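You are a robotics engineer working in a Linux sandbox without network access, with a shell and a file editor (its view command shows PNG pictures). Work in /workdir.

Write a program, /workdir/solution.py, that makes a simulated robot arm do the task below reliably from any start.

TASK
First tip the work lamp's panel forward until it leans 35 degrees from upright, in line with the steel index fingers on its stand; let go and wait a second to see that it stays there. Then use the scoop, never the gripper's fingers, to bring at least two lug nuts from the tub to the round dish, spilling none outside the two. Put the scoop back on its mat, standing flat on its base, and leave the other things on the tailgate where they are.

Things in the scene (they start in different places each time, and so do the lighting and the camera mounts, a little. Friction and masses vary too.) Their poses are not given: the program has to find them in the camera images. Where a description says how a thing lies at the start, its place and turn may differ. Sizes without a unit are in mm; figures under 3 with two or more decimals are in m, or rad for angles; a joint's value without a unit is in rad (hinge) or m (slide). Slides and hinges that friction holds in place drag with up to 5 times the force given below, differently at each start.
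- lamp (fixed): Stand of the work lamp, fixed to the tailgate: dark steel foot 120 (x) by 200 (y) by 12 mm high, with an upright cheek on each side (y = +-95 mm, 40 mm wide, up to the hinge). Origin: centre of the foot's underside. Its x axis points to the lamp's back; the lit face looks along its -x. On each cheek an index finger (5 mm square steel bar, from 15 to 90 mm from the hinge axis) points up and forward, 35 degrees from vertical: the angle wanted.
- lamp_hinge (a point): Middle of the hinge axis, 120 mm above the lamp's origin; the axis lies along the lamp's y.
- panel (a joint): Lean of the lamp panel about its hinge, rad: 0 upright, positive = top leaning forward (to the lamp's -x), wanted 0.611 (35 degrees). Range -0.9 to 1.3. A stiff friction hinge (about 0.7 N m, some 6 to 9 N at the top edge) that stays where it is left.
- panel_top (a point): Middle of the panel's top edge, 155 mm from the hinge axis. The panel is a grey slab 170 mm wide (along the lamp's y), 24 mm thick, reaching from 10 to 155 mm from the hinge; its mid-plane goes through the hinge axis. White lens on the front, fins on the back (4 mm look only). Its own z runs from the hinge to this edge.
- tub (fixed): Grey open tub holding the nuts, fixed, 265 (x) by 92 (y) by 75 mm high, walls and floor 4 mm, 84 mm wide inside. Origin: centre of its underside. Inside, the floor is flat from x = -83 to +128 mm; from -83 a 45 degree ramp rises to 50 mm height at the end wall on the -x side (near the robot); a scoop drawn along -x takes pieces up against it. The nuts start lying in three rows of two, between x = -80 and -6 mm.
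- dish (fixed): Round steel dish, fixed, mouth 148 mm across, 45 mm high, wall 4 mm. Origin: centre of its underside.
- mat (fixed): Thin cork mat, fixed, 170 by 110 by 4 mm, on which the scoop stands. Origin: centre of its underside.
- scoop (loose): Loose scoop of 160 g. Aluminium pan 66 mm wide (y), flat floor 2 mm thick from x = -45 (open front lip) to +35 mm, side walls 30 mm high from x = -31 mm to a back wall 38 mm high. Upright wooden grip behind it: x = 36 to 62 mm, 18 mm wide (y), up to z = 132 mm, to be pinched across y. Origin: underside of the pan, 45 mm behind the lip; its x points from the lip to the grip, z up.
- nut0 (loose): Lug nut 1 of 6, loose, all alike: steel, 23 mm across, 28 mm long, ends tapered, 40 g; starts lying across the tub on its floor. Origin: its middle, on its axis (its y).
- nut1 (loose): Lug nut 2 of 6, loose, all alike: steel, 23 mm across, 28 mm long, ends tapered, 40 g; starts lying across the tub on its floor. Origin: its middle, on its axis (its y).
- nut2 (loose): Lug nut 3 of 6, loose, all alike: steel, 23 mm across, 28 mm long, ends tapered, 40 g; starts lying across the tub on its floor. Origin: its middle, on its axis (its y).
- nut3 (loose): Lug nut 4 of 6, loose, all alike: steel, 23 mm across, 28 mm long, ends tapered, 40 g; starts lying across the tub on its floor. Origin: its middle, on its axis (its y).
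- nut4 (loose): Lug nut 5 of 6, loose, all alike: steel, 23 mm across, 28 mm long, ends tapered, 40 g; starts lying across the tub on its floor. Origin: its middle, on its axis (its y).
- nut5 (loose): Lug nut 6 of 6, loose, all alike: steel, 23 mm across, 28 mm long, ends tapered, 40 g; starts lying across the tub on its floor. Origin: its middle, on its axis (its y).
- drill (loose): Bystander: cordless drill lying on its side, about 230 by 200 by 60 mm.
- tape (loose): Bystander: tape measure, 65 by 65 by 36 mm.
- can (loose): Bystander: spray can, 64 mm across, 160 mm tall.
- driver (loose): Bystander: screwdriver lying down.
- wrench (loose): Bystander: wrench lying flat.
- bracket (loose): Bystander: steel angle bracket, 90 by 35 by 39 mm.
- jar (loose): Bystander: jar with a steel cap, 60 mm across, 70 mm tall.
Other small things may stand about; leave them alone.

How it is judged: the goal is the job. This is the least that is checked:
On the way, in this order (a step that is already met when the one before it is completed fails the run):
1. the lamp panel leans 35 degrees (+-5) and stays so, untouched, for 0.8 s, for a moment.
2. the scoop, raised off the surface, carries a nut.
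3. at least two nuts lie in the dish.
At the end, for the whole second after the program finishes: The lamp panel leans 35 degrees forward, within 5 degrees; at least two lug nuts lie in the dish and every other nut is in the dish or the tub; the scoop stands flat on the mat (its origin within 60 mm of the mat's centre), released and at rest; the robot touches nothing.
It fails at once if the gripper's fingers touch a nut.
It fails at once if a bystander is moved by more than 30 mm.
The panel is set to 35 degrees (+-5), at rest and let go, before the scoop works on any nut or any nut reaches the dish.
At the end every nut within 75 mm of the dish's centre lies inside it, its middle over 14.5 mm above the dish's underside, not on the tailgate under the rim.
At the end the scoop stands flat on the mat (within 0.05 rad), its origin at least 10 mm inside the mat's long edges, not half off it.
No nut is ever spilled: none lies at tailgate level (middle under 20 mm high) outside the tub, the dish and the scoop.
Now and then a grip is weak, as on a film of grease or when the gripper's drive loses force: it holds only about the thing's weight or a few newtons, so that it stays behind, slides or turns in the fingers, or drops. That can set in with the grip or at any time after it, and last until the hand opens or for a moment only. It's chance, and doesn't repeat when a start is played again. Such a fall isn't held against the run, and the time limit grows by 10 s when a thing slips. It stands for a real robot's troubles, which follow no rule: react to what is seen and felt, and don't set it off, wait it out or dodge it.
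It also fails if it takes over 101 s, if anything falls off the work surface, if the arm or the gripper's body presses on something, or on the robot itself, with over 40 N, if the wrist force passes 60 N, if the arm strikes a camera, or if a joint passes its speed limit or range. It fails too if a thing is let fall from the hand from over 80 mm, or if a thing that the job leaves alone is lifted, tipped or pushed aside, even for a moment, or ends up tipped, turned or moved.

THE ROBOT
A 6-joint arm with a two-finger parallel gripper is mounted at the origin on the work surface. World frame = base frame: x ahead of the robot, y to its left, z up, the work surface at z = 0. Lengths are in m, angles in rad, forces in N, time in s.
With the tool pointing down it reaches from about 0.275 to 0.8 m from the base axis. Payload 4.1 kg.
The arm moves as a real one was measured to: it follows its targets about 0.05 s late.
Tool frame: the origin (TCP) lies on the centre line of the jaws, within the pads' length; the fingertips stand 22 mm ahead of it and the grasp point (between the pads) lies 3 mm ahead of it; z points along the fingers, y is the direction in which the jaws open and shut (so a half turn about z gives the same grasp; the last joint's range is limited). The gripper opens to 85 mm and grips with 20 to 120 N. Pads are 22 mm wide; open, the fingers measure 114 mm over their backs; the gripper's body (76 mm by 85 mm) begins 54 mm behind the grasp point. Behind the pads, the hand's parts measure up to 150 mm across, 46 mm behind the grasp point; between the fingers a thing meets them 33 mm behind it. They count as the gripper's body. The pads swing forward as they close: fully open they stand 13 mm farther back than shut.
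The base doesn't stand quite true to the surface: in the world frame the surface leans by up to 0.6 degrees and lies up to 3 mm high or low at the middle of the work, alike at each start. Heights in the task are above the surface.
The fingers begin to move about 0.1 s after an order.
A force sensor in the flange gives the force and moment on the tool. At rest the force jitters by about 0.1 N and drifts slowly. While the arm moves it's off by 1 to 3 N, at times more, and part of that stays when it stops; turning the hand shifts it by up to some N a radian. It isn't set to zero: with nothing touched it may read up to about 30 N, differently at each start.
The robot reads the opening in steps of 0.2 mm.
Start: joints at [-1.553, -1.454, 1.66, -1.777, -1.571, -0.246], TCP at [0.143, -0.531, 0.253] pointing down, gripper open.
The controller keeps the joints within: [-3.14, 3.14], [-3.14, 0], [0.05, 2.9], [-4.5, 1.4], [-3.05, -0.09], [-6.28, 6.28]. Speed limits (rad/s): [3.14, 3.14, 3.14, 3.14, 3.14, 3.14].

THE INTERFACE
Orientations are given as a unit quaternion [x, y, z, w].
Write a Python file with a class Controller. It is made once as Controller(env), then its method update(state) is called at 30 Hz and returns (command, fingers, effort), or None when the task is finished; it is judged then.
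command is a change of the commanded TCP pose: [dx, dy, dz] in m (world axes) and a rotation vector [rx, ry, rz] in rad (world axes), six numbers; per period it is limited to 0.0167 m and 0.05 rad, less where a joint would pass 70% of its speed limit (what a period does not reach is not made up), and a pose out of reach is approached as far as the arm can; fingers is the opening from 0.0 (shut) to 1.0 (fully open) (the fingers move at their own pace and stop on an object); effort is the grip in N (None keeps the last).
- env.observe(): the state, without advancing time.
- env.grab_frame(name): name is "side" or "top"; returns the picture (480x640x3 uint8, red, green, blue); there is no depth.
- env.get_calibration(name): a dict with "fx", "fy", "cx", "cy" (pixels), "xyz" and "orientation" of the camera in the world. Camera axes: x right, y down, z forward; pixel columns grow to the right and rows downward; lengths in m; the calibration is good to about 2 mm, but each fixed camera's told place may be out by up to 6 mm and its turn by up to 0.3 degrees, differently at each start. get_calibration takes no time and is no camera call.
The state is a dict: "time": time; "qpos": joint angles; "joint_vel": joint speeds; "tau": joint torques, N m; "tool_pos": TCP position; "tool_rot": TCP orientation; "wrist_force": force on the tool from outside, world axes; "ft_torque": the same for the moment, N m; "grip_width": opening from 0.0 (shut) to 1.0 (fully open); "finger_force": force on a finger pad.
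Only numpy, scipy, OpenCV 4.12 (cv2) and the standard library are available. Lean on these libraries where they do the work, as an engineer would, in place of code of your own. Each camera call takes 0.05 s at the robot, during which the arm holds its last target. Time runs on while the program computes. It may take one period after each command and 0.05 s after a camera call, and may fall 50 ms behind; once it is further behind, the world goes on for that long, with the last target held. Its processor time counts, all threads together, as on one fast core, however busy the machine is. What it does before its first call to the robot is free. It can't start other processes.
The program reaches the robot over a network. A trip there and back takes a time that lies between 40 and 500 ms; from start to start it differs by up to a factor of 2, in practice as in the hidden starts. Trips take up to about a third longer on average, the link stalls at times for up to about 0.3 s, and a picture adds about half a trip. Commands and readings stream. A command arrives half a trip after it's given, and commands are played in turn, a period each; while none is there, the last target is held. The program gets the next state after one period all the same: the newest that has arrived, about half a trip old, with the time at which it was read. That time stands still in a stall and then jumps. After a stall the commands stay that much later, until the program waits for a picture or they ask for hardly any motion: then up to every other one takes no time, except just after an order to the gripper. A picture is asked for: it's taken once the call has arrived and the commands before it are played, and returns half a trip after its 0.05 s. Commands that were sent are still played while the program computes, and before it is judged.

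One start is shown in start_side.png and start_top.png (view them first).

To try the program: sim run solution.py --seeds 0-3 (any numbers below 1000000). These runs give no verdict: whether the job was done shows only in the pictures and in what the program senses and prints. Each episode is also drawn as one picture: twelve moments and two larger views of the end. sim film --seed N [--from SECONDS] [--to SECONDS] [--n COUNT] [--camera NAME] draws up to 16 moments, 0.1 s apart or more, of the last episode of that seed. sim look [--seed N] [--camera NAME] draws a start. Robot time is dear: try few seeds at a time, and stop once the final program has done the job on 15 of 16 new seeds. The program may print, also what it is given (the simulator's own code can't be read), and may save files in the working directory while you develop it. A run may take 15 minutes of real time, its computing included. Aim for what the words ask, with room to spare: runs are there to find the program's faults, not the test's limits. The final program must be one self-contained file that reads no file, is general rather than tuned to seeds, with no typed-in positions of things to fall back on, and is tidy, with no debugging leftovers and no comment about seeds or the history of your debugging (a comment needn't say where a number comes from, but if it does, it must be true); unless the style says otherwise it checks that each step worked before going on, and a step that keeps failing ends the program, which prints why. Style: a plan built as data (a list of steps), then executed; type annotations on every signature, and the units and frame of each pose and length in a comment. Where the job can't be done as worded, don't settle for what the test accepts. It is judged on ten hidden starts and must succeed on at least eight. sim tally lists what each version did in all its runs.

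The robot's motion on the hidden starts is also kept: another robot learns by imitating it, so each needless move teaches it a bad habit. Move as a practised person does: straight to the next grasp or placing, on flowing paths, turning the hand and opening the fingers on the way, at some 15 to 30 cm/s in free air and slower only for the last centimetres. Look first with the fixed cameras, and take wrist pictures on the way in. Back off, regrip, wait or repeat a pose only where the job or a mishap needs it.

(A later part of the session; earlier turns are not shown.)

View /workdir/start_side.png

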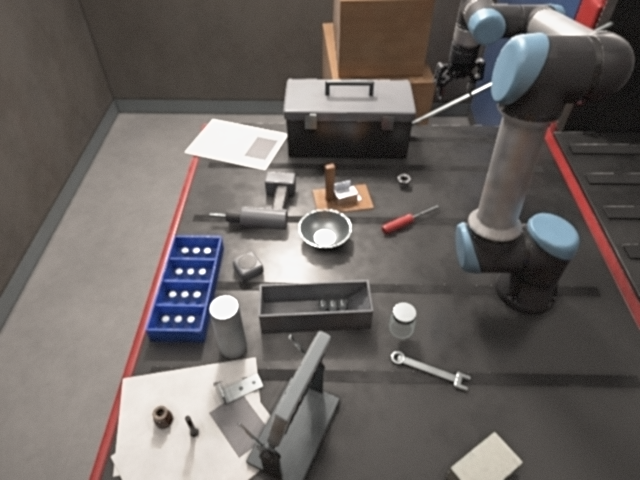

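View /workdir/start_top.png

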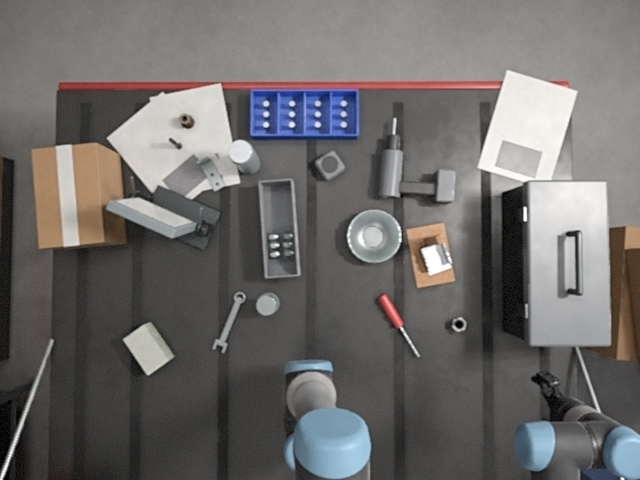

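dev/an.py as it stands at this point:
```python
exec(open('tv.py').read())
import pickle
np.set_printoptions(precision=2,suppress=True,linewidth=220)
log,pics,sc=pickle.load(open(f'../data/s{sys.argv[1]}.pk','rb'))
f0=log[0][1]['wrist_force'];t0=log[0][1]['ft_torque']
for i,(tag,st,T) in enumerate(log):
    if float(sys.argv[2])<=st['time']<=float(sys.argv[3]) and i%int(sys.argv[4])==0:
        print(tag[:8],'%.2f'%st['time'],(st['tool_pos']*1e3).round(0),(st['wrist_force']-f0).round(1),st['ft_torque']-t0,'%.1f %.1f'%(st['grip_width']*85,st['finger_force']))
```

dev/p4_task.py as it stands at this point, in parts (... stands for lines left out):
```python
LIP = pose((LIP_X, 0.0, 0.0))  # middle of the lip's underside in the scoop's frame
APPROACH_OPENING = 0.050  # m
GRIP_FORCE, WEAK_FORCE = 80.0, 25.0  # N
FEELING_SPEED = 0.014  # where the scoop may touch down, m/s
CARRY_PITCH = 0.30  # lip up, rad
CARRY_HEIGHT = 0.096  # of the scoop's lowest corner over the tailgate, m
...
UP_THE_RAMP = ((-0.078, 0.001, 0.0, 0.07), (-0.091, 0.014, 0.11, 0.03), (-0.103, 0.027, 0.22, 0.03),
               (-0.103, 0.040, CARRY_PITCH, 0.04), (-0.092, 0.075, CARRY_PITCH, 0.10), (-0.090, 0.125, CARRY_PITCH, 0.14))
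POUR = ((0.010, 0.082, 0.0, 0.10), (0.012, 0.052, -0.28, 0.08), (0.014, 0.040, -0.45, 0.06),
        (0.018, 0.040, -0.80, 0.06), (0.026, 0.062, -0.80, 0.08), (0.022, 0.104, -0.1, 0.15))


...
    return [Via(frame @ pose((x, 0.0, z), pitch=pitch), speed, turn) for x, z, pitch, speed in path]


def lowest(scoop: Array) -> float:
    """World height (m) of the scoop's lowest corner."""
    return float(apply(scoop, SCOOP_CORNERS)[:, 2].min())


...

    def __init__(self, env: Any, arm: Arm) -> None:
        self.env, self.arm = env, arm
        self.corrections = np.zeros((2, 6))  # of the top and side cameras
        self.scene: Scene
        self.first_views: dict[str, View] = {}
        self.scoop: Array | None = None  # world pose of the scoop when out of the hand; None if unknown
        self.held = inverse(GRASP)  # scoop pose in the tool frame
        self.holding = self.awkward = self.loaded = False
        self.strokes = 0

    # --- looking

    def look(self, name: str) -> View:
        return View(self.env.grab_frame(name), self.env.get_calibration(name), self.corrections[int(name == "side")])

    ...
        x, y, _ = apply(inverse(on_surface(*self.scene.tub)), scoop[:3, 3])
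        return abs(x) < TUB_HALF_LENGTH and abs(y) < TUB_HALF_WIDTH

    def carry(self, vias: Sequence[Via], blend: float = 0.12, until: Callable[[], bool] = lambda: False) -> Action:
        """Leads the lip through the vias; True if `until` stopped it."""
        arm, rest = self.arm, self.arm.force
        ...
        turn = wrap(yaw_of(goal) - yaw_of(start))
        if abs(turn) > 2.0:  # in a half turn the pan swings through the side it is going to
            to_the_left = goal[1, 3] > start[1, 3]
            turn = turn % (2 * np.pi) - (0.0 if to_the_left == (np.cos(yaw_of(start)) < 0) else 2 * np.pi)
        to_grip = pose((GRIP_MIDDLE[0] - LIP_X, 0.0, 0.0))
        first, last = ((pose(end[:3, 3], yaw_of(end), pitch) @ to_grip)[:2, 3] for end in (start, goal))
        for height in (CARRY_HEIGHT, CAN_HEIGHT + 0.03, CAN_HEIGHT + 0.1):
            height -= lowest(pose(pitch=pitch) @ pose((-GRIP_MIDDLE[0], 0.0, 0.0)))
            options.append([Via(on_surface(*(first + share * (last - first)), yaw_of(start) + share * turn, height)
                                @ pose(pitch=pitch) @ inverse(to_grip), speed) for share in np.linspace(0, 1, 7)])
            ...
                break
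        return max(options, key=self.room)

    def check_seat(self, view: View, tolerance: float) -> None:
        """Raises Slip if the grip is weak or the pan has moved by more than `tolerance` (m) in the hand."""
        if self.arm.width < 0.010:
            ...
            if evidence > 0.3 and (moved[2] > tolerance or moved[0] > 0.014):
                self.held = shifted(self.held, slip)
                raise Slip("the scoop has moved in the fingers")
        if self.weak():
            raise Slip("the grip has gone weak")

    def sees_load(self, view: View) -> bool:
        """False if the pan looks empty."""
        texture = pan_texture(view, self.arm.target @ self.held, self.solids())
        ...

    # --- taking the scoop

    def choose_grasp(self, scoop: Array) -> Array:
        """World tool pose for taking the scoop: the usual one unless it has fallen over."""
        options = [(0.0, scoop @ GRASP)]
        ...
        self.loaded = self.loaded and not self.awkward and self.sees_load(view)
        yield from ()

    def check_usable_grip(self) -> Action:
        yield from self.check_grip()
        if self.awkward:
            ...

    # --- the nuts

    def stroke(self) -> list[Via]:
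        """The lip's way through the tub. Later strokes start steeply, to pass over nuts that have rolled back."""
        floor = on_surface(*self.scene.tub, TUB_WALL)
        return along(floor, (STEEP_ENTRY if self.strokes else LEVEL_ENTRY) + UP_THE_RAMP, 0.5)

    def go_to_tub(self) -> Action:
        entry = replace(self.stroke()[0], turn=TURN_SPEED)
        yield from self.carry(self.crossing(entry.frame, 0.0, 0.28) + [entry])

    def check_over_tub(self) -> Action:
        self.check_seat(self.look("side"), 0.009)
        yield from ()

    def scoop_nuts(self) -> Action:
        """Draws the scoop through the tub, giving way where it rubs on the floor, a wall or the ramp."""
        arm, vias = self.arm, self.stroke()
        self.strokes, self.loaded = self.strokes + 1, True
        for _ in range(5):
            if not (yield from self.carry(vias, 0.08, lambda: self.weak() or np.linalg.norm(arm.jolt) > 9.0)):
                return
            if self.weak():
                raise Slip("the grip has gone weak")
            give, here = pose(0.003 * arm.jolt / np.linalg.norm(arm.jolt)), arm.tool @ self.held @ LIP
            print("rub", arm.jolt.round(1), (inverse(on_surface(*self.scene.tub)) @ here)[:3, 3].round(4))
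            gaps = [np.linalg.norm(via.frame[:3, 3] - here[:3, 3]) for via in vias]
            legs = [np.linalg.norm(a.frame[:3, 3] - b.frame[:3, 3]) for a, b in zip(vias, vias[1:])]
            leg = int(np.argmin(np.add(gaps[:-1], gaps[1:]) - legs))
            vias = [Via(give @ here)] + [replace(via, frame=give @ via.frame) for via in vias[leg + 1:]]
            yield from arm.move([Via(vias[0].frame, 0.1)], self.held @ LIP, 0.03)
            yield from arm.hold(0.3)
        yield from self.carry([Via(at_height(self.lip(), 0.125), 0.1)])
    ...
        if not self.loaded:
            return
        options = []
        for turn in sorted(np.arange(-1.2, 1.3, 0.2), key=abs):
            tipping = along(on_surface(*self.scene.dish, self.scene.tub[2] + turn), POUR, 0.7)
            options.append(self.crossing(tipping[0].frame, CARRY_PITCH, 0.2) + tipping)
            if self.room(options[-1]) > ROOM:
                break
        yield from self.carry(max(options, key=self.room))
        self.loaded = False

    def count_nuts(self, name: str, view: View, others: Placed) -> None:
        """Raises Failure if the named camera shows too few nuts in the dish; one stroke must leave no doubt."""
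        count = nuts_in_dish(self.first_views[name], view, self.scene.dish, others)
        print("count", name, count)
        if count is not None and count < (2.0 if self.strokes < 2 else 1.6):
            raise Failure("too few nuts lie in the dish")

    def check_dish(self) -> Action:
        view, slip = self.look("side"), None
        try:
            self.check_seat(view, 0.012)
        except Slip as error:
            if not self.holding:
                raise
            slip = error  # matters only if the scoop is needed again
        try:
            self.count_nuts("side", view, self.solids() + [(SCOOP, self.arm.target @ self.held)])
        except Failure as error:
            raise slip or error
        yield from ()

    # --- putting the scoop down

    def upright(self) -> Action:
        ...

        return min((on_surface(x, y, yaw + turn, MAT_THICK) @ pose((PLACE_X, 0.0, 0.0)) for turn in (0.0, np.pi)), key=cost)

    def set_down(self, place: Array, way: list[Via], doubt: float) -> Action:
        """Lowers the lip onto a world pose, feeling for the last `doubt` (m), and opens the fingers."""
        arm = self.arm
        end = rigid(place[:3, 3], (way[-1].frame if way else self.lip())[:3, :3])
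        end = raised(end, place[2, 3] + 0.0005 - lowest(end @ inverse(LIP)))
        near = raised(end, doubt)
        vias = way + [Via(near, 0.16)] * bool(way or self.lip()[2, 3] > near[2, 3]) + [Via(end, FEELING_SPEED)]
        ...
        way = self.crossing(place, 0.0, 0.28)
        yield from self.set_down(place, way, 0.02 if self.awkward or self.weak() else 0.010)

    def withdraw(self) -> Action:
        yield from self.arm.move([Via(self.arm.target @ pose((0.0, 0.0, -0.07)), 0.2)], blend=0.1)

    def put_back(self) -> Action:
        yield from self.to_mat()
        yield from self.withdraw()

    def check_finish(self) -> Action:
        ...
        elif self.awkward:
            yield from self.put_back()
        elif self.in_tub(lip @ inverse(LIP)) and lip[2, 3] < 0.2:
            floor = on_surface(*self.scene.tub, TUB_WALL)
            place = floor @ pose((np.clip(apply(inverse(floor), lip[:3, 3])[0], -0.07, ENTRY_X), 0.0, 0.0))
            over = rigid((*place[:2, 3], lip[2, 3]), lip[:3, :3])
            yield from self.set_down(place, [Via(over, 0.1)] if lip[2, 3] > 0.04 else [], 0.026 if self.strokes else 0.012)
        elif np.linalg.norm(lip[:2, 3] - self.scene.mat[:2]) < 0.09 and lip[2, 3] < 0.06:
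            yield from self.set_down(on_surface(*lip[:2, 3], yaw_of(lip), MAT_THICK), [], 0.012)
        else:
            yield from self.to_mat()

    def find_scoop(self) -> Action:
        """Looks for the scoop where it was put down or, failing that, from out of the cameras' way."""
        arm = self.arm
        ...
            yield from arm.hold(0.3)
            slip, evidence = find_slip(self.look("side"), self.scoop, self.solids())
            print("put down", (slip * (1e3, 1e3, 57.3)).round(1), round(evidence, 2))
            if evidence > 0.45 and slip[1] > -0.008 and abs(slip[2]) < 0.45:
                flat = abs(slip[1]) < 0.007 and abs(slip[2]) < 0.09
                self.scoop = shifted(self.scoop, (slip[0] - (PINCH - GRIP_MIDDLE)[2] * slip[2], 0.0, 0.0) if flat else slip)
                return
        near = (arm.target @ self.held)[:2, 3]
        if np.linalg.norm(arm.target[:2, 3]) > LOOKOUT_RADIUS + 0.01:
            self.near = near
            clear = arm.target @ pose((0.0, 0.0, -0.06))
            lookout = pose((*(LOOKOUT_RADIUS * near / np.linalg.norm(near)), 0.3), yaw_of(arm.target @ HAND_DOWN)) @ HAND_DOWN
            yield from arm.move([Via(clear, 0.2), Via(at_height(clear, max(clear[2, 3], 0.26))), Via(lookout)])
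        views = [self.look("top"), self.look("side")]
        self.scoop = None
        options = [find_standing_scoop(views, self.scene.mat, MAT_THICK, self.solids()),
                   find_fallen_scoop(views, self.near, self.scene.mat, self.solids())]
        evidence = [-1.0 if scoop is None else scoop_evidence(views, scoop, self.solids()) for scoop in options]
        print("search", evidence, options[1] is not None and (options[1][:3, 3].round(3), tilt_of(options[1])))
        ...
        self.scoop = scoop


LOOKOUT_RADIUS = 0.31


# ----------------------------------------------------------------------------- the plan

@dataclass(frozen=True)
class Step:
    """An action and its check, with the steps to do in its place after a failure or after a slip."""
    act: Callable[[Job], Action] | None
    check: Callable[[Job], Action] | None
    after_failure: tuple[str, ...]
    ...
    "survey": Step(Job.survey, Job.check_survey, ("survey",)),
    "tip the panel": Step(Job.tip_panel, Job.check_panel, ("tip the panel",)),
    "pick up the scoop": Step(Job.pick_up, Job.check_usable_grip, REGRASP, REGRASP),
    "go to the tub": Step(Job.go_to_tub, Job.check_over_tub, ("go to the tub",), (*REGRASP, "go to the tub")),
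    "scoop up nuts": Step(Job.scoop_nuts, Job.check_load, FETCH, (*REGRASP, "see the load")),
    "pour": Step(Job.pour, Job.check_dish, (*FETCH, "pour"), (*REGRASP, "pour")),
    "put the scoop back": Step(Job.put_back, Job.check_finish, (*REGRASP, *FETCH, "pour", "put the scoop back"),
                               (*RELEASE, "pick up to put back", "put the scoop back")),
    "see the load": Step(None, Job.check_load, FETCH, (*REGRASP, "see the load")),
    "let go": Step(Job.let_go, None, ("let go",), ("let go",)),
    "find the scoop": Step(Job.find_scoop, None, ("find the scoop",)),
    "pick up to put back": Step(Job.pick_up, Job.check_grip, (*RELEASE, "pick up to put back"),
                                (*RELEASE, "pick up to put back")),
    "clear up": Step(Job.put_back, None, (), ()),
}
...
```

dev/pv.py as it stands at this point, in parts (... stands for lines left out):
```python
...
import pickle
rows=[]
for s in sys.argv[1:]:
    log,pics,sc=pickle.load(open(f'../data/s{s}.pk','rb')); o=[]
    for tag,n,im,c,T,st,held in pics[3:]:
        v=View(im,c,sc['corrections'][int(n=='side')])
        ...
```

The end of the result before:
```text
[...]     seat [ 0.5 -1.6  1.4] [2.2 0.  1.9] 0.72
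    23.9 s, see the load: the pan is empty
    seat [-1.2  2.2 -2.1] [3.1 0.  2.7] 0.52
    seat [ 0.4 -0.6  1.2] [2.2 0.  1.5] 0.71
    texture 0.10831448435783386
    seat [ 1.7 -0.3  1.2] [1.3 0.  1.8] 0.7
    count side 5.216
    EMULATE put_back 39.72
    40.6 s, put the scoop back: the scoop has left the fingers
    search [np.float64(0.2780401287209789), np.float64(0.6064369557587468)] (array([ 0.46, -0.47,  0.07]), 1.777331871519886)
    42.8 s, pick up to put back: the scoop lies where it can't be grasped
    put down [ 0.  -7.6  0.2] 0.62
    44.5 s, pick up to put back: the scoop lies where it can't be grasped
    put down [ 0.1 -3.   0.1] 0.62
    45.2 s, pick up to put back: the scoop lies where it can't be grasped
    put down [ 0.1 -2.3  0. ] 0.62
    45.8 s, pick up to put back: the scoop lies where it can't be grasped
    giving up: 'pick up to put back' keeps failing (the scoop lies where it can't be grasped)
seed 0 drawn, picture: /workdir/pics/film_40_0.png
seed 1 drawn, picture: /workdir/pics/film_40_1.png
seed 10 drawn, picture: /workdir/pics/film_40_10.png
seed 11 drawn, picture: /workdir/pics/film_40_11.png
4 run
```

```bash
cd /workdir/dev; python3 pv.py 0 1 10 11; python3 an.py 11 18.5 21 2; python3 an.py 0 20.5 23 3
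```

View /workdir/pics/film_40_0.png

View /workdir/pics/film_40_11.png

View /tmp/a.png

```text
scoop_nu 18.51 [642.  75. 202.] [ 2.5  1.4 -1.2] [-0.05  0.01  0.1 ] 17.1 77.8
scoop_nu 18.54 [642.  75. 201.] [ 3.   1.2 -0.2] [-0.05  0.01  0.08] 17.1 77.8
scoop_nu 18.54 [642.  75. 201.] [ 3.   1.2 -0.2] [-0.05  0.01  0.08] 17.1 77.8
scoop_nu 18.71 [642.  75. 195.] [ 2.7  2.  -2.3] [-0.04  0.03  0.09] 17.1 77.8
scoop_nu 18.77 [642.  75. 195.] [2.8 2.3 0.7] [-0.05  0.06  0.1 ] 17.1 77.8
scoop_nu 18.84 [643.  75. 191.] [3.  1.7 1. ] [-0.04 -0.01  0.09] 17.1 77.8
scoop_nu 18.91 [642.  75. 183.] [ 3.4  2.1 -0.6] [-0.05  0.02  0.1 ] 17.1 77.8
scoop_nu 18.98 [642.  74. 173.] [ 2.6  1.6 -0.7] [-0.05  0.01  0.1 ] 17.1 77.8
scoop_nu 19.04 [642.  74. 166.] [ 2.6  1.9 -1.2] [-0.04  0.01  0.09] 17.1 77.8
scoop_nu 19.11 [642.  74. 157.] [ 1.6  1.8 -0.6] [-0.05  0.01  0.09] 17.1 78.0
let_go 19.18 [642.  74. 148.] [ 3.   1.9 -0.2] [-0.06  0.03  0.09] 17.8 16.4
let_go 19.24 [642.  74. 140.] [ 2.1  1.9 -0.4] [-0.06  0.04  0.09] 17.8 12.9
let_go 19.30 [642.  74. 134.] [ 3.3  2.2 -0.9] [-0.05 -0.01  0.1 ] 17.1 79.8
let_go 19.38 [642.  74. 128.] [ 2.5  1.6 -1.8] [-0.05  0.    0.09] 17.1 79.8
let_go 19.44 [642.  74. 125.] [ 2.9  2.1 -2.1] [-0.05 -0.01  0.09] 17.1 79.8
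let_go 19.51 [642.  74. 125.] [ 2.3  1.6 -1.1] [-0.05  0.01  0.09] 17.1 79.8
let_go 19.57 [642.  74. 125.] [ 2.5  1.9 -0.7] [-0.05  0.    0.09] 17.1 79.8
let_go 19.64 [642.  74. 124.] [ 2.8  1.9 -0.8] [-0.05  0.01  0.1 ] 17.1 79.8
let_go 19.71 [642.  74. 124.] [3.2 1.9 3.9] [-0.02  0.13  0.07] 17.1 80.6
let_go 19.76 [642.  74. 123.] [4.3 2.6 7.8] [0.09 0.21 0.05] 17.1 81.2
let_go 19.84 [643.  74. 123.] [ 5.1  3.3 15.1] [0.2  0.43 0.02] 17.1 82.3
let_go 19.92 [643.  74. 123.] [ 6.1  2.8 10.6] [ 0.09 -0.24  0.09] 17.1 81.6
let_go 19.98 [643.  74. 122.] [ 4.7  2.2 11.9] [-0.15  0.55  0.07] 17.1 82.5
let_go 20.03 [642.  74. 123.] [ 2.9  1.4 -0.9] [-0.05  0.01  0.09] 17.1 80.3
let_go 20.11 [642.  74. 124.] [ 3.   1.8 -1.3] [-0.04  0.01  0.09] 17.1 80.3
let_go 20.18 [642.  74. 123.] [ 2.8  1.4 -0.3] [-0.05  0.05  0.09] 18.3 0.0
let_go 20.23 [642.  74. 123.] [3.  1.7 0.2] [-0.06  0.03  0.1 ] 26.5 0.0
find_sco 20.31 [642.  74. 123.] [ 2.9  1.9 -0.2] [-0.05  0.03  0.1 ] 37.7 0.0
find_sco 20.34 [642.  74. 123.] [3.  1.9 0. ] [-0.05  0.04  0.09] 42.6 0.0
find_sco 20.44 [642.  74. 123.] [ 2.7  1.7 -0.1] [-0.05  0.02  0.09] 50.1 0.0
find_sco 20.51 [642.  74. 123.] [ 3.1  1.6 -0. ] [-0.05  0.03  0.1 ] 50.1 0.0
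pick_up 20.57 [642.  74. 123.] [ 2.9  1.4 -0.1] [-0.06  0.03  0.09] 50.1 0.0
pick_up 20.96 [642.  74. 123.] [2.8 2.2 0. ] [-0.06  0.02  0.09] 50.1 0.0
```

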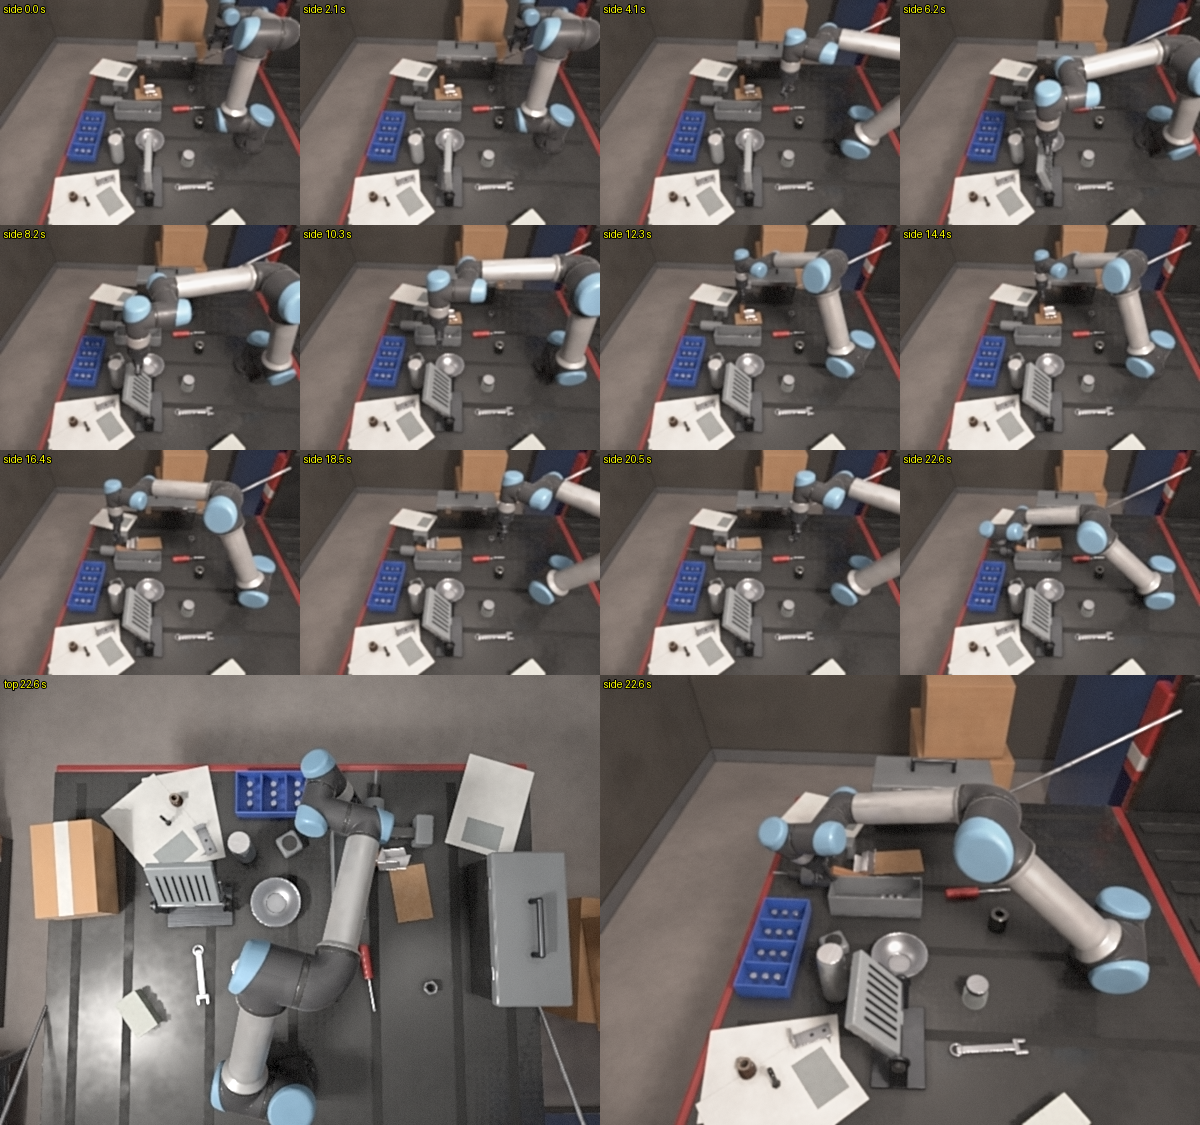

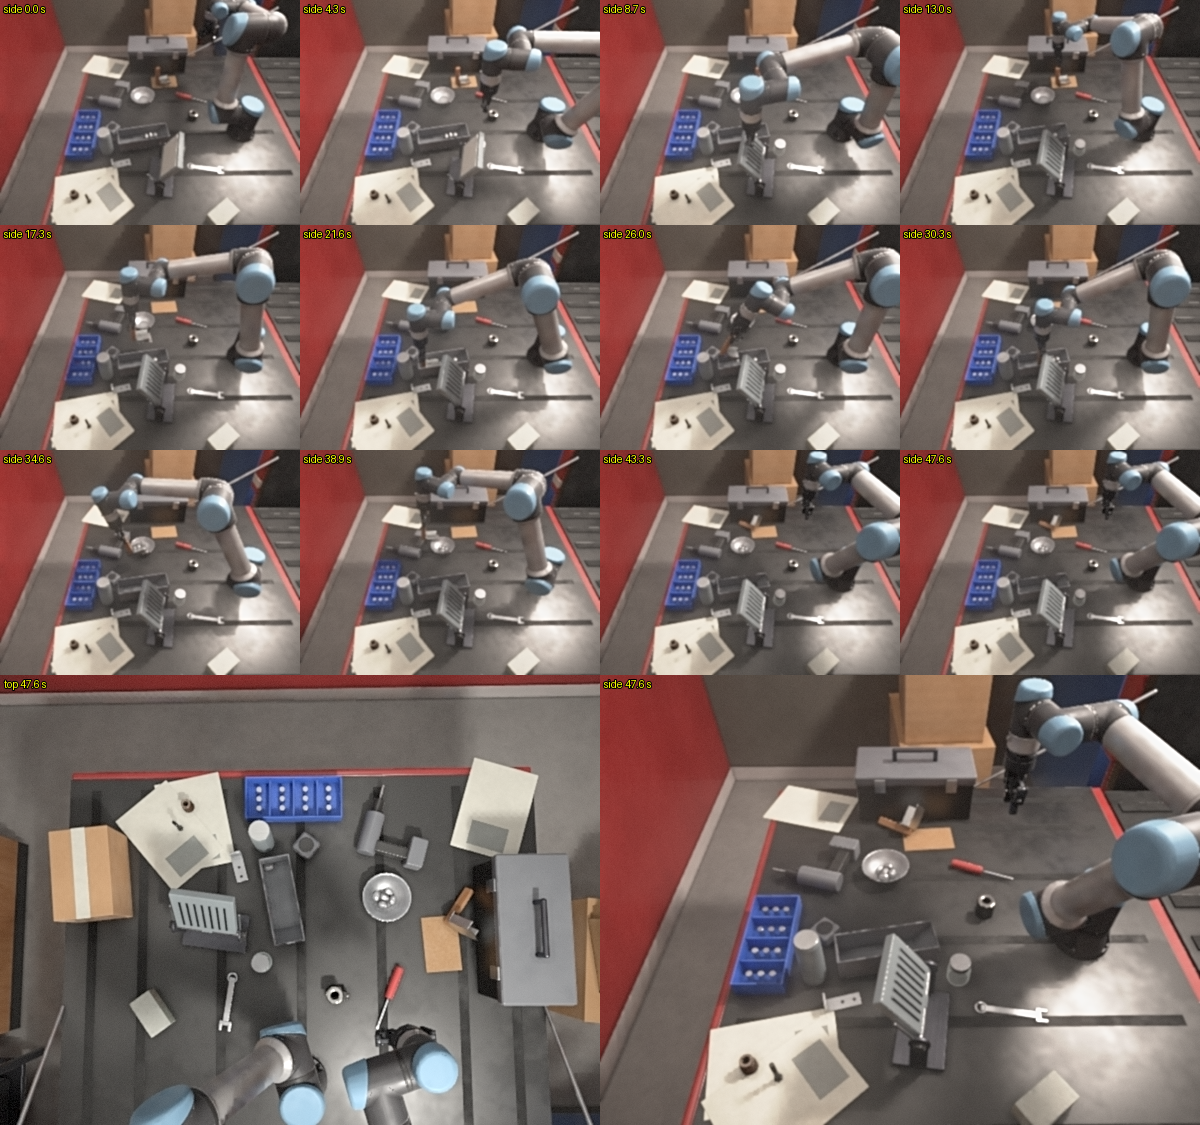

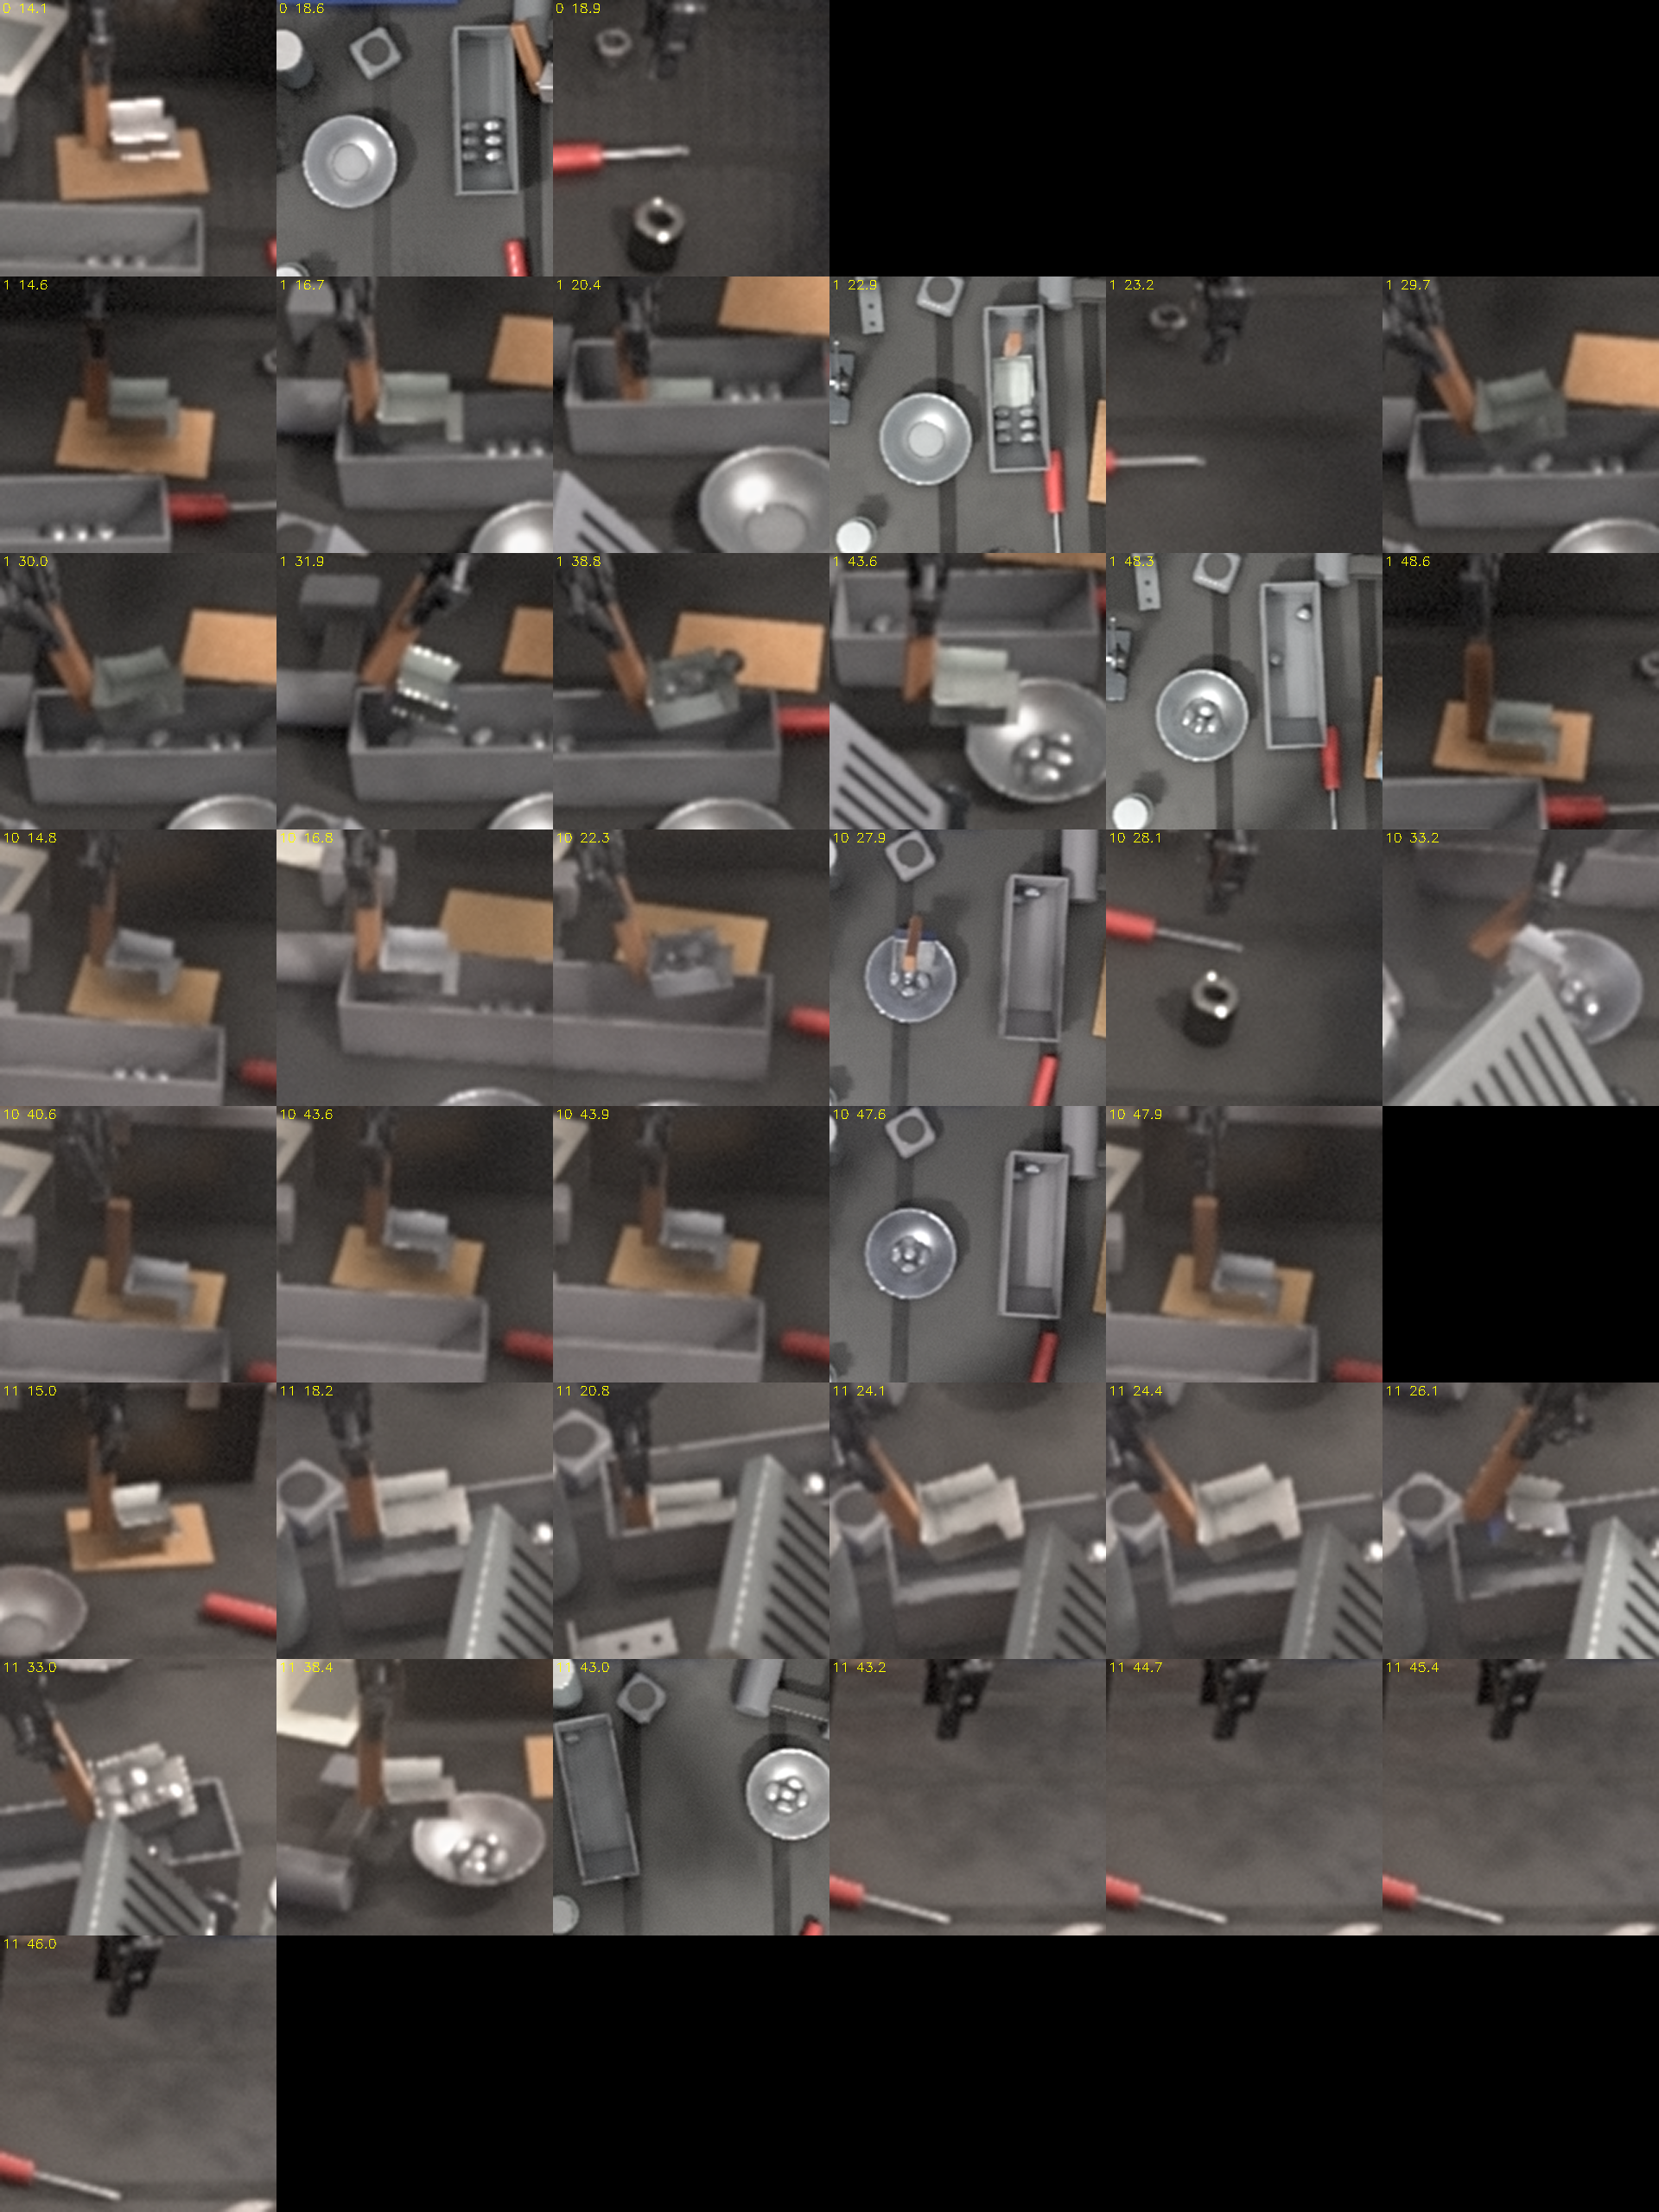

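```bash
cd /workdir/dev; python3 - <<'E'
s=open('p4_task.py').read()
def R(a,b):
    global s
    assert a in s,a
    s=s.replace(a,b)
def B(a,b,new):
    global s
    i=s.index(a); j=s.index(b,i); s=s[:i]+new+s[j:]
B("    def choose_grasp","    def check_usable_grip",'''    def toppled_grasp(self, scoop: Array) -> Array:
        """World tool pose for a scoop that has fallen over, as nearly from above as its later set-down allows."""
        options = []
        for (across, skew), slant, z in product(JAW_TURNS, np.arange(-1.05, 1.06, 0.15), (0.085, 0.105)):
            tool = scoop @ pose((GRIP_MIDDLE[0], 0.0, z), across + skew, slant) @ HAND_DOWN
            if tilt_of(tool @ HAND_DOWN) > 1.0:
                continue
            tips = apply(tool, rectangle(PAD_HALF_WIDTH, APPROACH_OPENING / 2 + 0.008, TIP_AHEAD))
            sunk = max(0.0, on_surface(*tool[:2, 3], 0.0, 0.005)[2, 3] - tips[:, 2].min()) / -tool[2, 2]
            tool = tool @ pose((0.0, 0.0, -sunk))
            cramped = max(0.0, 0.01 - clearance(self.scene, [tool]))
            cost = 2 * tilt_of(tool @ HAND_DOWN) ** 2 + slant ** 2 + skew ** 2 + 0.1 * across + 30 * (sunk + cramped) - z
            options.append((cost, tool, skew))
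        if not options:
            raise Failure("the scoop lies where it can't be grasped")
        _, tool, skew = min(options, key=lambda option: option[0])
        self.scoop = scoop @ pose(GRIP_MIDDLE, skew) @ pose(-GRIP_MIDDLE)  # the closing jaws turn it square
        return tool

    def grasp(self) -> Action:
        """Brings the open fingers round the scoop's grip and shuts them."""
        arm = self.arm
        tilt = tilt_of(self.scoop)
        self.awkward = tilt > 0.45
        tool = self.toppled_grasp(self.scoop) if self.awkward else self.scoop @ GRASP
        tool = min(tool, tool @ pose(yaw=np.pi), key=lambda t: np.linalg.norm(turn_between(arm.target, t)))
        self.held, self.scoop = inverse(tool) @ self.scoop, None
        arm.opening = APPROACH_OPENING
        vias = [Via(tool, 0.08 if tilt < 0.05 else 0.025)]
        if np.linalg.norm(tool[:3, 3] - arm.target[:3, 3]) > 0.05:
            above = tool @ pose((0.0, 0.0, -0.075))
            if self.awkward:
                vias = [Via(at_height(above, CAN_HEIGHT + 0.07)), Via(above, 0.12)] + vias
            else:
                level = at_height(between(arm.target, above, 0.3), max(arm.target[2, 3], above[2, 3]))
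                vias = [Via(level), Via(above), Via(tool @ pose((0.0, 0.0, -0.025)), 0.2)] + vias
        if (yield from arm.move(vias, until=lambda: np.linalg.norm(arm.jolt) > 12.0)):
            yield from arm.move([Via(arm.tool @ pose((0.0, 0.0, -0.005)), 0.15)], blend=0.02)
            raise Slip("the hand met something on its way to the scoop")
        arm.opening, arm.effort = 0.0, GRIP_FORCE
        for _ in range(round(1.2 / PERIOD)):
            if not self.weak() or arm.width < 0.010:
                break
            yield from arm.hold(PERIOD)
        self.holding = True

    def lift(self) -> Action:
        """Raises the scoop off what it stands on; one that may hold nuts is tipped back."""
        lip = self.lip()
        vias = [Via(raised(lip, 0.025), 0.12)]
        if self.loaded and not self.awkward:
            tipped = pose(lip[:3, 3], yaw_of(lip), CARRY_PITCH)
            tipped = raised(tipped, lowest(lip) + 0.006 - lowest(tipped))
            vias = [Via(tipped, 0.06, 0.5), Via(at_height(tipped, 0.128), 0.12)]
        yield from self.carry(vias, 0.08, self.weak)

    def pick_up(self) -> Action:
        yield from self.grasp()
        if self.on_tub_floor():  # the stroke goes on from here
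            self.loaded = False
        else:
            yield from self.lift()

    def check_grip(self) -> Action:
        self.check_hold()
        if not self.on_tub_floor():
            view = self.look("side")
            self.check_seat(view, 0.010)
            self.loaded = self.loaded and not self.awkward and self.sees_load(view)
        yield from ()

''')
R('''def lowest(scoop: Array) -> float:
    """World height (m) of the scoop's lowest corner."""
    return float(apply(scoop, SCOOP_CORNERS)[:, 2].min())''','''def lowest(lip: Array) -> float:
    """World height (m) of the scoop's lowest corner for a world pose of its lip."""
    return float(apply(lip @ inverse(LIP), SCOOP_CORNERS)[:, 2].min())''')
R("lowest(end @ inverse(LIP))","lowest(end)")
R("lowest(pose(pitch=pitch) @ pose((-GRIP_MIDDLE[0], 0.0, 0.0)))","lowest(pose(pitch=pitch) @ inverse(to_grip))")
R("FEELING_SPEED = ","""# Jaw directions for a toppled scoop, rad about the grip: across which pair of faces, and how far askew.
JAW_TURNS = [(0.0, skew) for skew in (0.0, -0.3, 0.3, -0.6, 0.6)] + [(np.pi / 2, skew) for skew in (0.0, -0.3, 0.3)]
LOOKOUT_RADIUS = 0.31  # from the base axis, where the hand hides nothing from the cameras, m
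FEELING_SPEED = """)
R("\n\nLOOKOUT_RADIUS = 0.31\n\n","\n")
R('''    def carry(self''','''    def on_tub_floor(self) -> bool:
        """Whether the held scoop stands flat in the tub, facing the ramp."""
        lip = self.lip()
        return (self.in_tub(lip @ inverse(LIP)) and not self.awkward and lip[2, 3] < 0.012 and tilt_of(lip) < 0.05
                and abs(wrap(yaw_of(lip) - self.scene.tub[2])) < 0.3)

    def carry(self''')
R('''            turn = turn % (2 * np.pi) - (0.0 if to_the_left == (np.cos(yaw_of(start)) < 0) else 2 * np.pi)
''','''            turn = turn % (2 * np.pi) - (0.0 if to_the_left == (np.cos(yaw_of(start)) < 0) else 2 * np.pi)
        if abs(self.arm.state["qpos"][5] - turn) > 5.5:  # the last joint would come near its limit
            turn -= np.sign(turn) * 2 * np.pi
''')
B("    def check_seat","    def sees_load",'''    def check_hold(self) -> None:
        if self.arm.width < 0.010:
            self.holding = False
            raise Slip("the scoop has left the fingers")
        if self.weak():
            raise Slip("the grip has gone weak")

    def reseat(self, view: View, tolerance: float) -> bool:
        """Takes over the scoop's pose in the hand if the pan has moved by more than `tolerance` (m)."""
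        if self.awkward or self.arm.width < 0.010:
            return False
        slip, evidence = find_slip(view, self.arm.target @ self.held, self.solids())
        moved = np.abs(apply(shifted(np.eye(4), slip), SCOOP_CORNERS) - SCOOP_CORNERS).max(0)
        print("seat", (slip * (1e3, 1e3, 57.3)).round(1), (moved * 1e3).round(1), round(evidence, 2))
        if evidence < 0.3 or (moved[2] < tolerance and moved[0] < 0.014):
            return False
        self.held = shifted(self.held, slip)
        return True

    def check_seat(self, view: View, tolerance: float) -> None:
        """Raises Slip unless the scoop sits firmly, within `tolerance` (m) of how it was grasped."""
        if self.reseat(view, tolerance):
            raise Slip("the scoop has moved in the fingers")
        self.check_hold()

''')
B("    def stroke(self)","        for _ in range(5)",'''    def stroke(self) -> list[Via]:
        """The lip's way through the tub. Later strokes are for nuts that have rolled back along it."""
        floor = on_surface(*self.scene.tub, TUB_WALL)
        if self.on_tub_floor():
            return [Via(self.lip())] + along(floor, UP_THE_RAMP, 0.5)
        if self.strokes == 0:
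            return along(floor, LEVEL_ENTRY + UP_THE_RAMP, 0.5)
        if self.strokes % 2 == 1:
            return along(floor, STEEP_ENTRY + UP_THE_RAMP, 0.5)
        return along(floor @ pose(yaw=np.pi), UP_THE_END_WALL, 0.5)

    def go_to_tub(self) -> Action:
        if not (self.loaded or self.on_tub_floor()):
            entry = replace(self.stroke()[0], turn=TURN_SPEED)
            yield from self.carry(self.crossing(entry.frame, 0.0, 0.28) + [entry])

    def check_over_tub(self) -> Action:
        if not (self.loaded or self.on_tub_floor()):
            self.check_seat(self.look("side"), 0.009)
        yield from ()

    def scoop_nuts(self) -> Action:
        """Draws the scoop through the tub, giving way where it rubs on the floor, a wall or the ramp."""
        if self.loaded:
            return
        arm, vias = self.arm, self.stroke()
        self.strokes += not self.on_tub_floor()
        self.loaded = True
''')
R('''            if self.weak():
                raise Slip("the grip has gone weak")
            give,''','''            self.check_hold()
            give,''')
R("POUR = (",'''# This one runs the other way, in the tub's frame turned by half a turn.
UP_THE_END_WALL = ((-0.010, 0.086, -0.4, 0.15), (-0.010, 0.030, -0.4, 0.10), (-0.010, 0.001, -0.4, 0.02),
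                   (-0.060, 0.001, -0.25, 0.06), (-0.108, 0.001, 0.0, 0.05), (-0.122, 0.001, 0.0, 0.025),
                   (-0.122, 0.035, CARRY_PITCH, 0.03), (-0.105, 0.075, CARRY_PITCH, 0.08), (-0.100, 0.125, CARRY_PITCH, 0.14))
POUR = (''')
R("(0.022, 0.104, -0.1, 0.15)","(0.022, CARRY_HEIGHT, 0.0, 0.15)")
R('''for turn in sorted(np.arange(-1.2, 1.3, 0.2), key=abs):
            tipping = along(on_surface(*self.scene.dish, self.scene.tub[2] + turn), POUR, 0.7)''','''for turn in sorted(np.arange(-3.0, 3.1, 0.2), key=abs):
            tipping = along(on_surface(*self.scene.dish, yaw_of(self.lip()) + turn), POUR, 0.7)''')
R("        self.loaded = False\n\n    def count","        self.loaded = False\n        self.pours += 1\n\n    def count")
R("self.strokes = 0","self.strokes = self.pours = 0")
R("2.0 if self.strokes < 2 else 1.6","2.0 if self.pours < 2 else 1.6")
R("one stroke must","the first pour must")
B("    def check_dish","    # --- putting",'''    def check_dish(self) -> Action:
        """A slip matters here only if the scoop has fallen or is needed again."""
        view = self.look("side")
        moved = self.reseat(view, 0.012)
        if self.arm.width < 0.010:
            self.check_hold()
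        try:
            self.count_nuts("side", view, self.solids() + [(SCOOP, self.arm.target @ self.held)])
        except Failure as error:
            raise Slip(f"{error}, and the scoop has slipped") if moved or self.weak() else error
        yield from ()

''')
B("    def set_down","    def withdraw",'''    def set_down(self, place: Array, doubt: float) -> Action:
        """Lowers the lip, tilted as it is, onto a world pose, feels for the last `doubt` (m) and opens the fingers."""
        arm, lip = self.arm, self.lip()
        end = rigid(place[:3, 3], lip[:3, :3])
        end = raised(end, place[2, 3] + 0.0005 - lowest(end))
        near = at_height(end, min(end[2, 3] + doubt, lip[2, 3]))
        vias = [Via(at_height(end, lip[2, 3]), 0.1), Via(near, 0.14), Via(end, FEELING_SPEED)]
        if (yield from self.carry(vias, 0.08, lambda: arm.jolt[2] > 6.0 and self.lip()[2, 3] < near[2, 3] + 0.01)):
            yield from arm.move([Via(arm.tool, 0.1)], blend=0.02)
        arm.opening, self.holding = APPROACH_OPENING, False
        yield from arm.hold(0.35)
        self.scoop = place @ inverse(LIP)

    def to_mat(self) -> Action:
        if self.awkward:
            yield from self.upright()
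        place = self.mat_place()
        yield from self.carry(self.crossing(place, 0.0, 0.28) + [Via(raised(place, 0.05), 0.18)])
        moved = self.reseat(self.look("side"), 0.009)
        yield from self.set_down(place, 0.02 if moved or self.awkward or self.weak() else 0.009)

''')
B("            over = rigid","        else:\n            yield from self.to_mat",'''            yield from self.set_down(place, 0.026)
        elif np.linalg.norm(lip[:2, 3] - self.scene.mat[:2]) < 0.09 and lip[2, 3] < 0.06:
            yield from self.set_down(on_surface(*lip[:2, 3], yaw_of(lip), MAT_THICK), 0.012)
''')
R('''            floor = on_surface(*self.scene.tub, TUB_WALL)
            place = floor @ pose((np.clip(apply(inverse(floor), lip[:3, 3])[0], -0.07, ENTRY_X), 0.0, 0.0))
''','''            floor = on_surface(*self.scene.tub, TUB_WALL)
            x = apply(inverse(floor), lip[:3, 3])[0]
            facing_ramp = abs(wrap(yaw_of(lip) - yaw_of(floor))) < np.pi / 2
            place = floor @ (pose((np.clip(x, -0.07, ENTRY_X), 0.0, 0.0)) if facing_ramp
                             else pose((np.clip(x, 0.035, 0.115), 0.0, 0.0), np.pi))
''')
R("slip[1] > -0.008","slip[1] > -0.012"); R("abs(slip[1]) < 0.007 and","abs(slip[1]) < 0.012 and")
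R('''        near = (arm.target @ self.held)[:2, 3]
        if np.linalg.norm(arm.target[:2, 3]) > LOOKOUT_RADIUS + 0.01:
            self.near = near
''','''        if np.linalg.norm(arm.target[:2, 3]) > LOOKOUT_RADIUS + 0.01:
            self.lost_at = near = (arm.tool @ self.held)[:2, 3]
''')
R("self.near,","self.lost_at,")
R("        self.held = inverse(GRASP)  # scoop pose in the tool frame\n","        self.held = inverse(GRASP)  # scoop pose in the tool frame\n        self.lost_at = np.zeros(2)  # world x, y (m) of the scoop when it was last in the hand\n")
R('''    "go to the tub": Step(Job.go_to_tub, Job.check_over_tub, ("go to the tub",), (*REGRASP, "go to the tub")),
    "scoop up nuts": Step(Job.scoop_nuts, Job.check_load, FETCH, (*REGRASP, "see the load")),''','''    "go to the tub": Step(Job.go_to_tub, Job.check_over_tub, (*REGRASP, "go to the tub"), (*REGRASP, "go to the tub")),
    "scoop up nuts": Step(Job.scoop_nuts, Job.check_load, FETCH, (*REGRASP, *FETCH)),''')
R('''    "see the load": Step(None, Job.check_load, FETCH, (*REGRASP, "see the load")),\n''','')
R("    act: Callable[[Job], Action] | None","    act: Callable[[Job], Action]")
R('''    "pick up to put back": Step(Job.pick_up, Job.check_grip, (*RELEASE, "pick up to put back"),
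                                (*RELEASE, "pick up to put back")),''','''    "take it as it lies": Step(Job.pick_up, Job.check_grip, RETRIEVE, RETRIEVE),''')
R('(*RELEASE, "pick up to put back", "put the scoop back")','(*RETRIEVE, "put the scoop back")')
R('FETCH = (','RETRIEVE = (*RELEASE, "take it as it lies")\nFETCH = (')
open('p4_task.py','w').write(s)
E
cat > t6.py <<'E'
exec(open('tv.py').read()); exec(open('p3_arm.py').read()); exec(open('p4_task.py').read())
import pickle
np.set_printoptions(precision=2,suppress=True,linewidth=220)
o=[]
for s,near in ((0,(.62,-.3)),(11,(.5,-.4)),(10,(.55,0))):
    log,pics,sc=pickle.load(open(f'../data/s{s}.pk','rb'))
    i=[k for k,p in enumerate(pics) if p[0]=='find_scoop' and p[1]=='top'][0]
    vs=[View(p[2],p[3],sc['corrections'][k]) for k,p in enumerate(pics[i:i+2])]
    j=Job(None,Arm(pics[i][5])); j.scene=Scene(**sc)
    S=find_fallen_scoop(vs,np.array(near),sc['mat'],j.solids()); T=j.toppled_grasp(S)
    print(s,'scoop z-row',S[2,:3],'tool',T[:3,3],T[:3,2],'rel',(inverse(j.scoop)@T)[:3].round(3).tolist(),clearance(j.scene,[T]))
    for k in (0,1):
        u=vs[k].project(S[:3,3]).astype(int); im=pics[i+k][2][...,::-1].copy()
        a,b,c,d=vs[k].project(apply(T,[[0,0,0],[0,0,-.15],[0,.03,0],[0,-.03,0]])).astype(int); cv2.line(im,a,b,(255,0,0)); cv2.line(im,c,d,(255,0,0))
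        o.append(draw(im,vs[k],[[(SCOOP,S)]],3,(u[0]-50,u[1]-50,u[0]+50,u[1]+50)))
cv2.imwrite('/tmp/a.png',np.hstack(o))
E
python3 t6.py
```

View /tmp/a.png

```text
0 scoop z-row [-0.53  0.66  0.53] tool [ 0.71 -0.24  0.06] [-0.33  0.06 -0.94] rel [[0.732, -0.0, 0.682, 0.049], [-0.0, -1.0, 0.0, 0.0], [0.682, 0.0, -0.732, 0.085]] 0.004424336780838423
11 scoop z-row [-0.65  0.76 -0.05] tool [ 0.56 -0.5   0.04] [-0.64  0.04 -0.77] rel [[0.0, 1.0, 0.0, 0.049], [0.498, -0.0, -0.867, 0.026], [-0.867, -0.0, -0.498, 0.1]] -0.04339066137999603
10 scoop z-row [ 0.56 -0.02  0.83] tool [ 0.56 -0.01  0.15] [ 0.14 -0.04 -0.99] rel [[0.9, 0.0, -0.435, 0.049], [-0.0, -1.0, 0.0, 0.0], [-0.435, 0.0, -0.9, 0.105]] 0.07755768459197836
```

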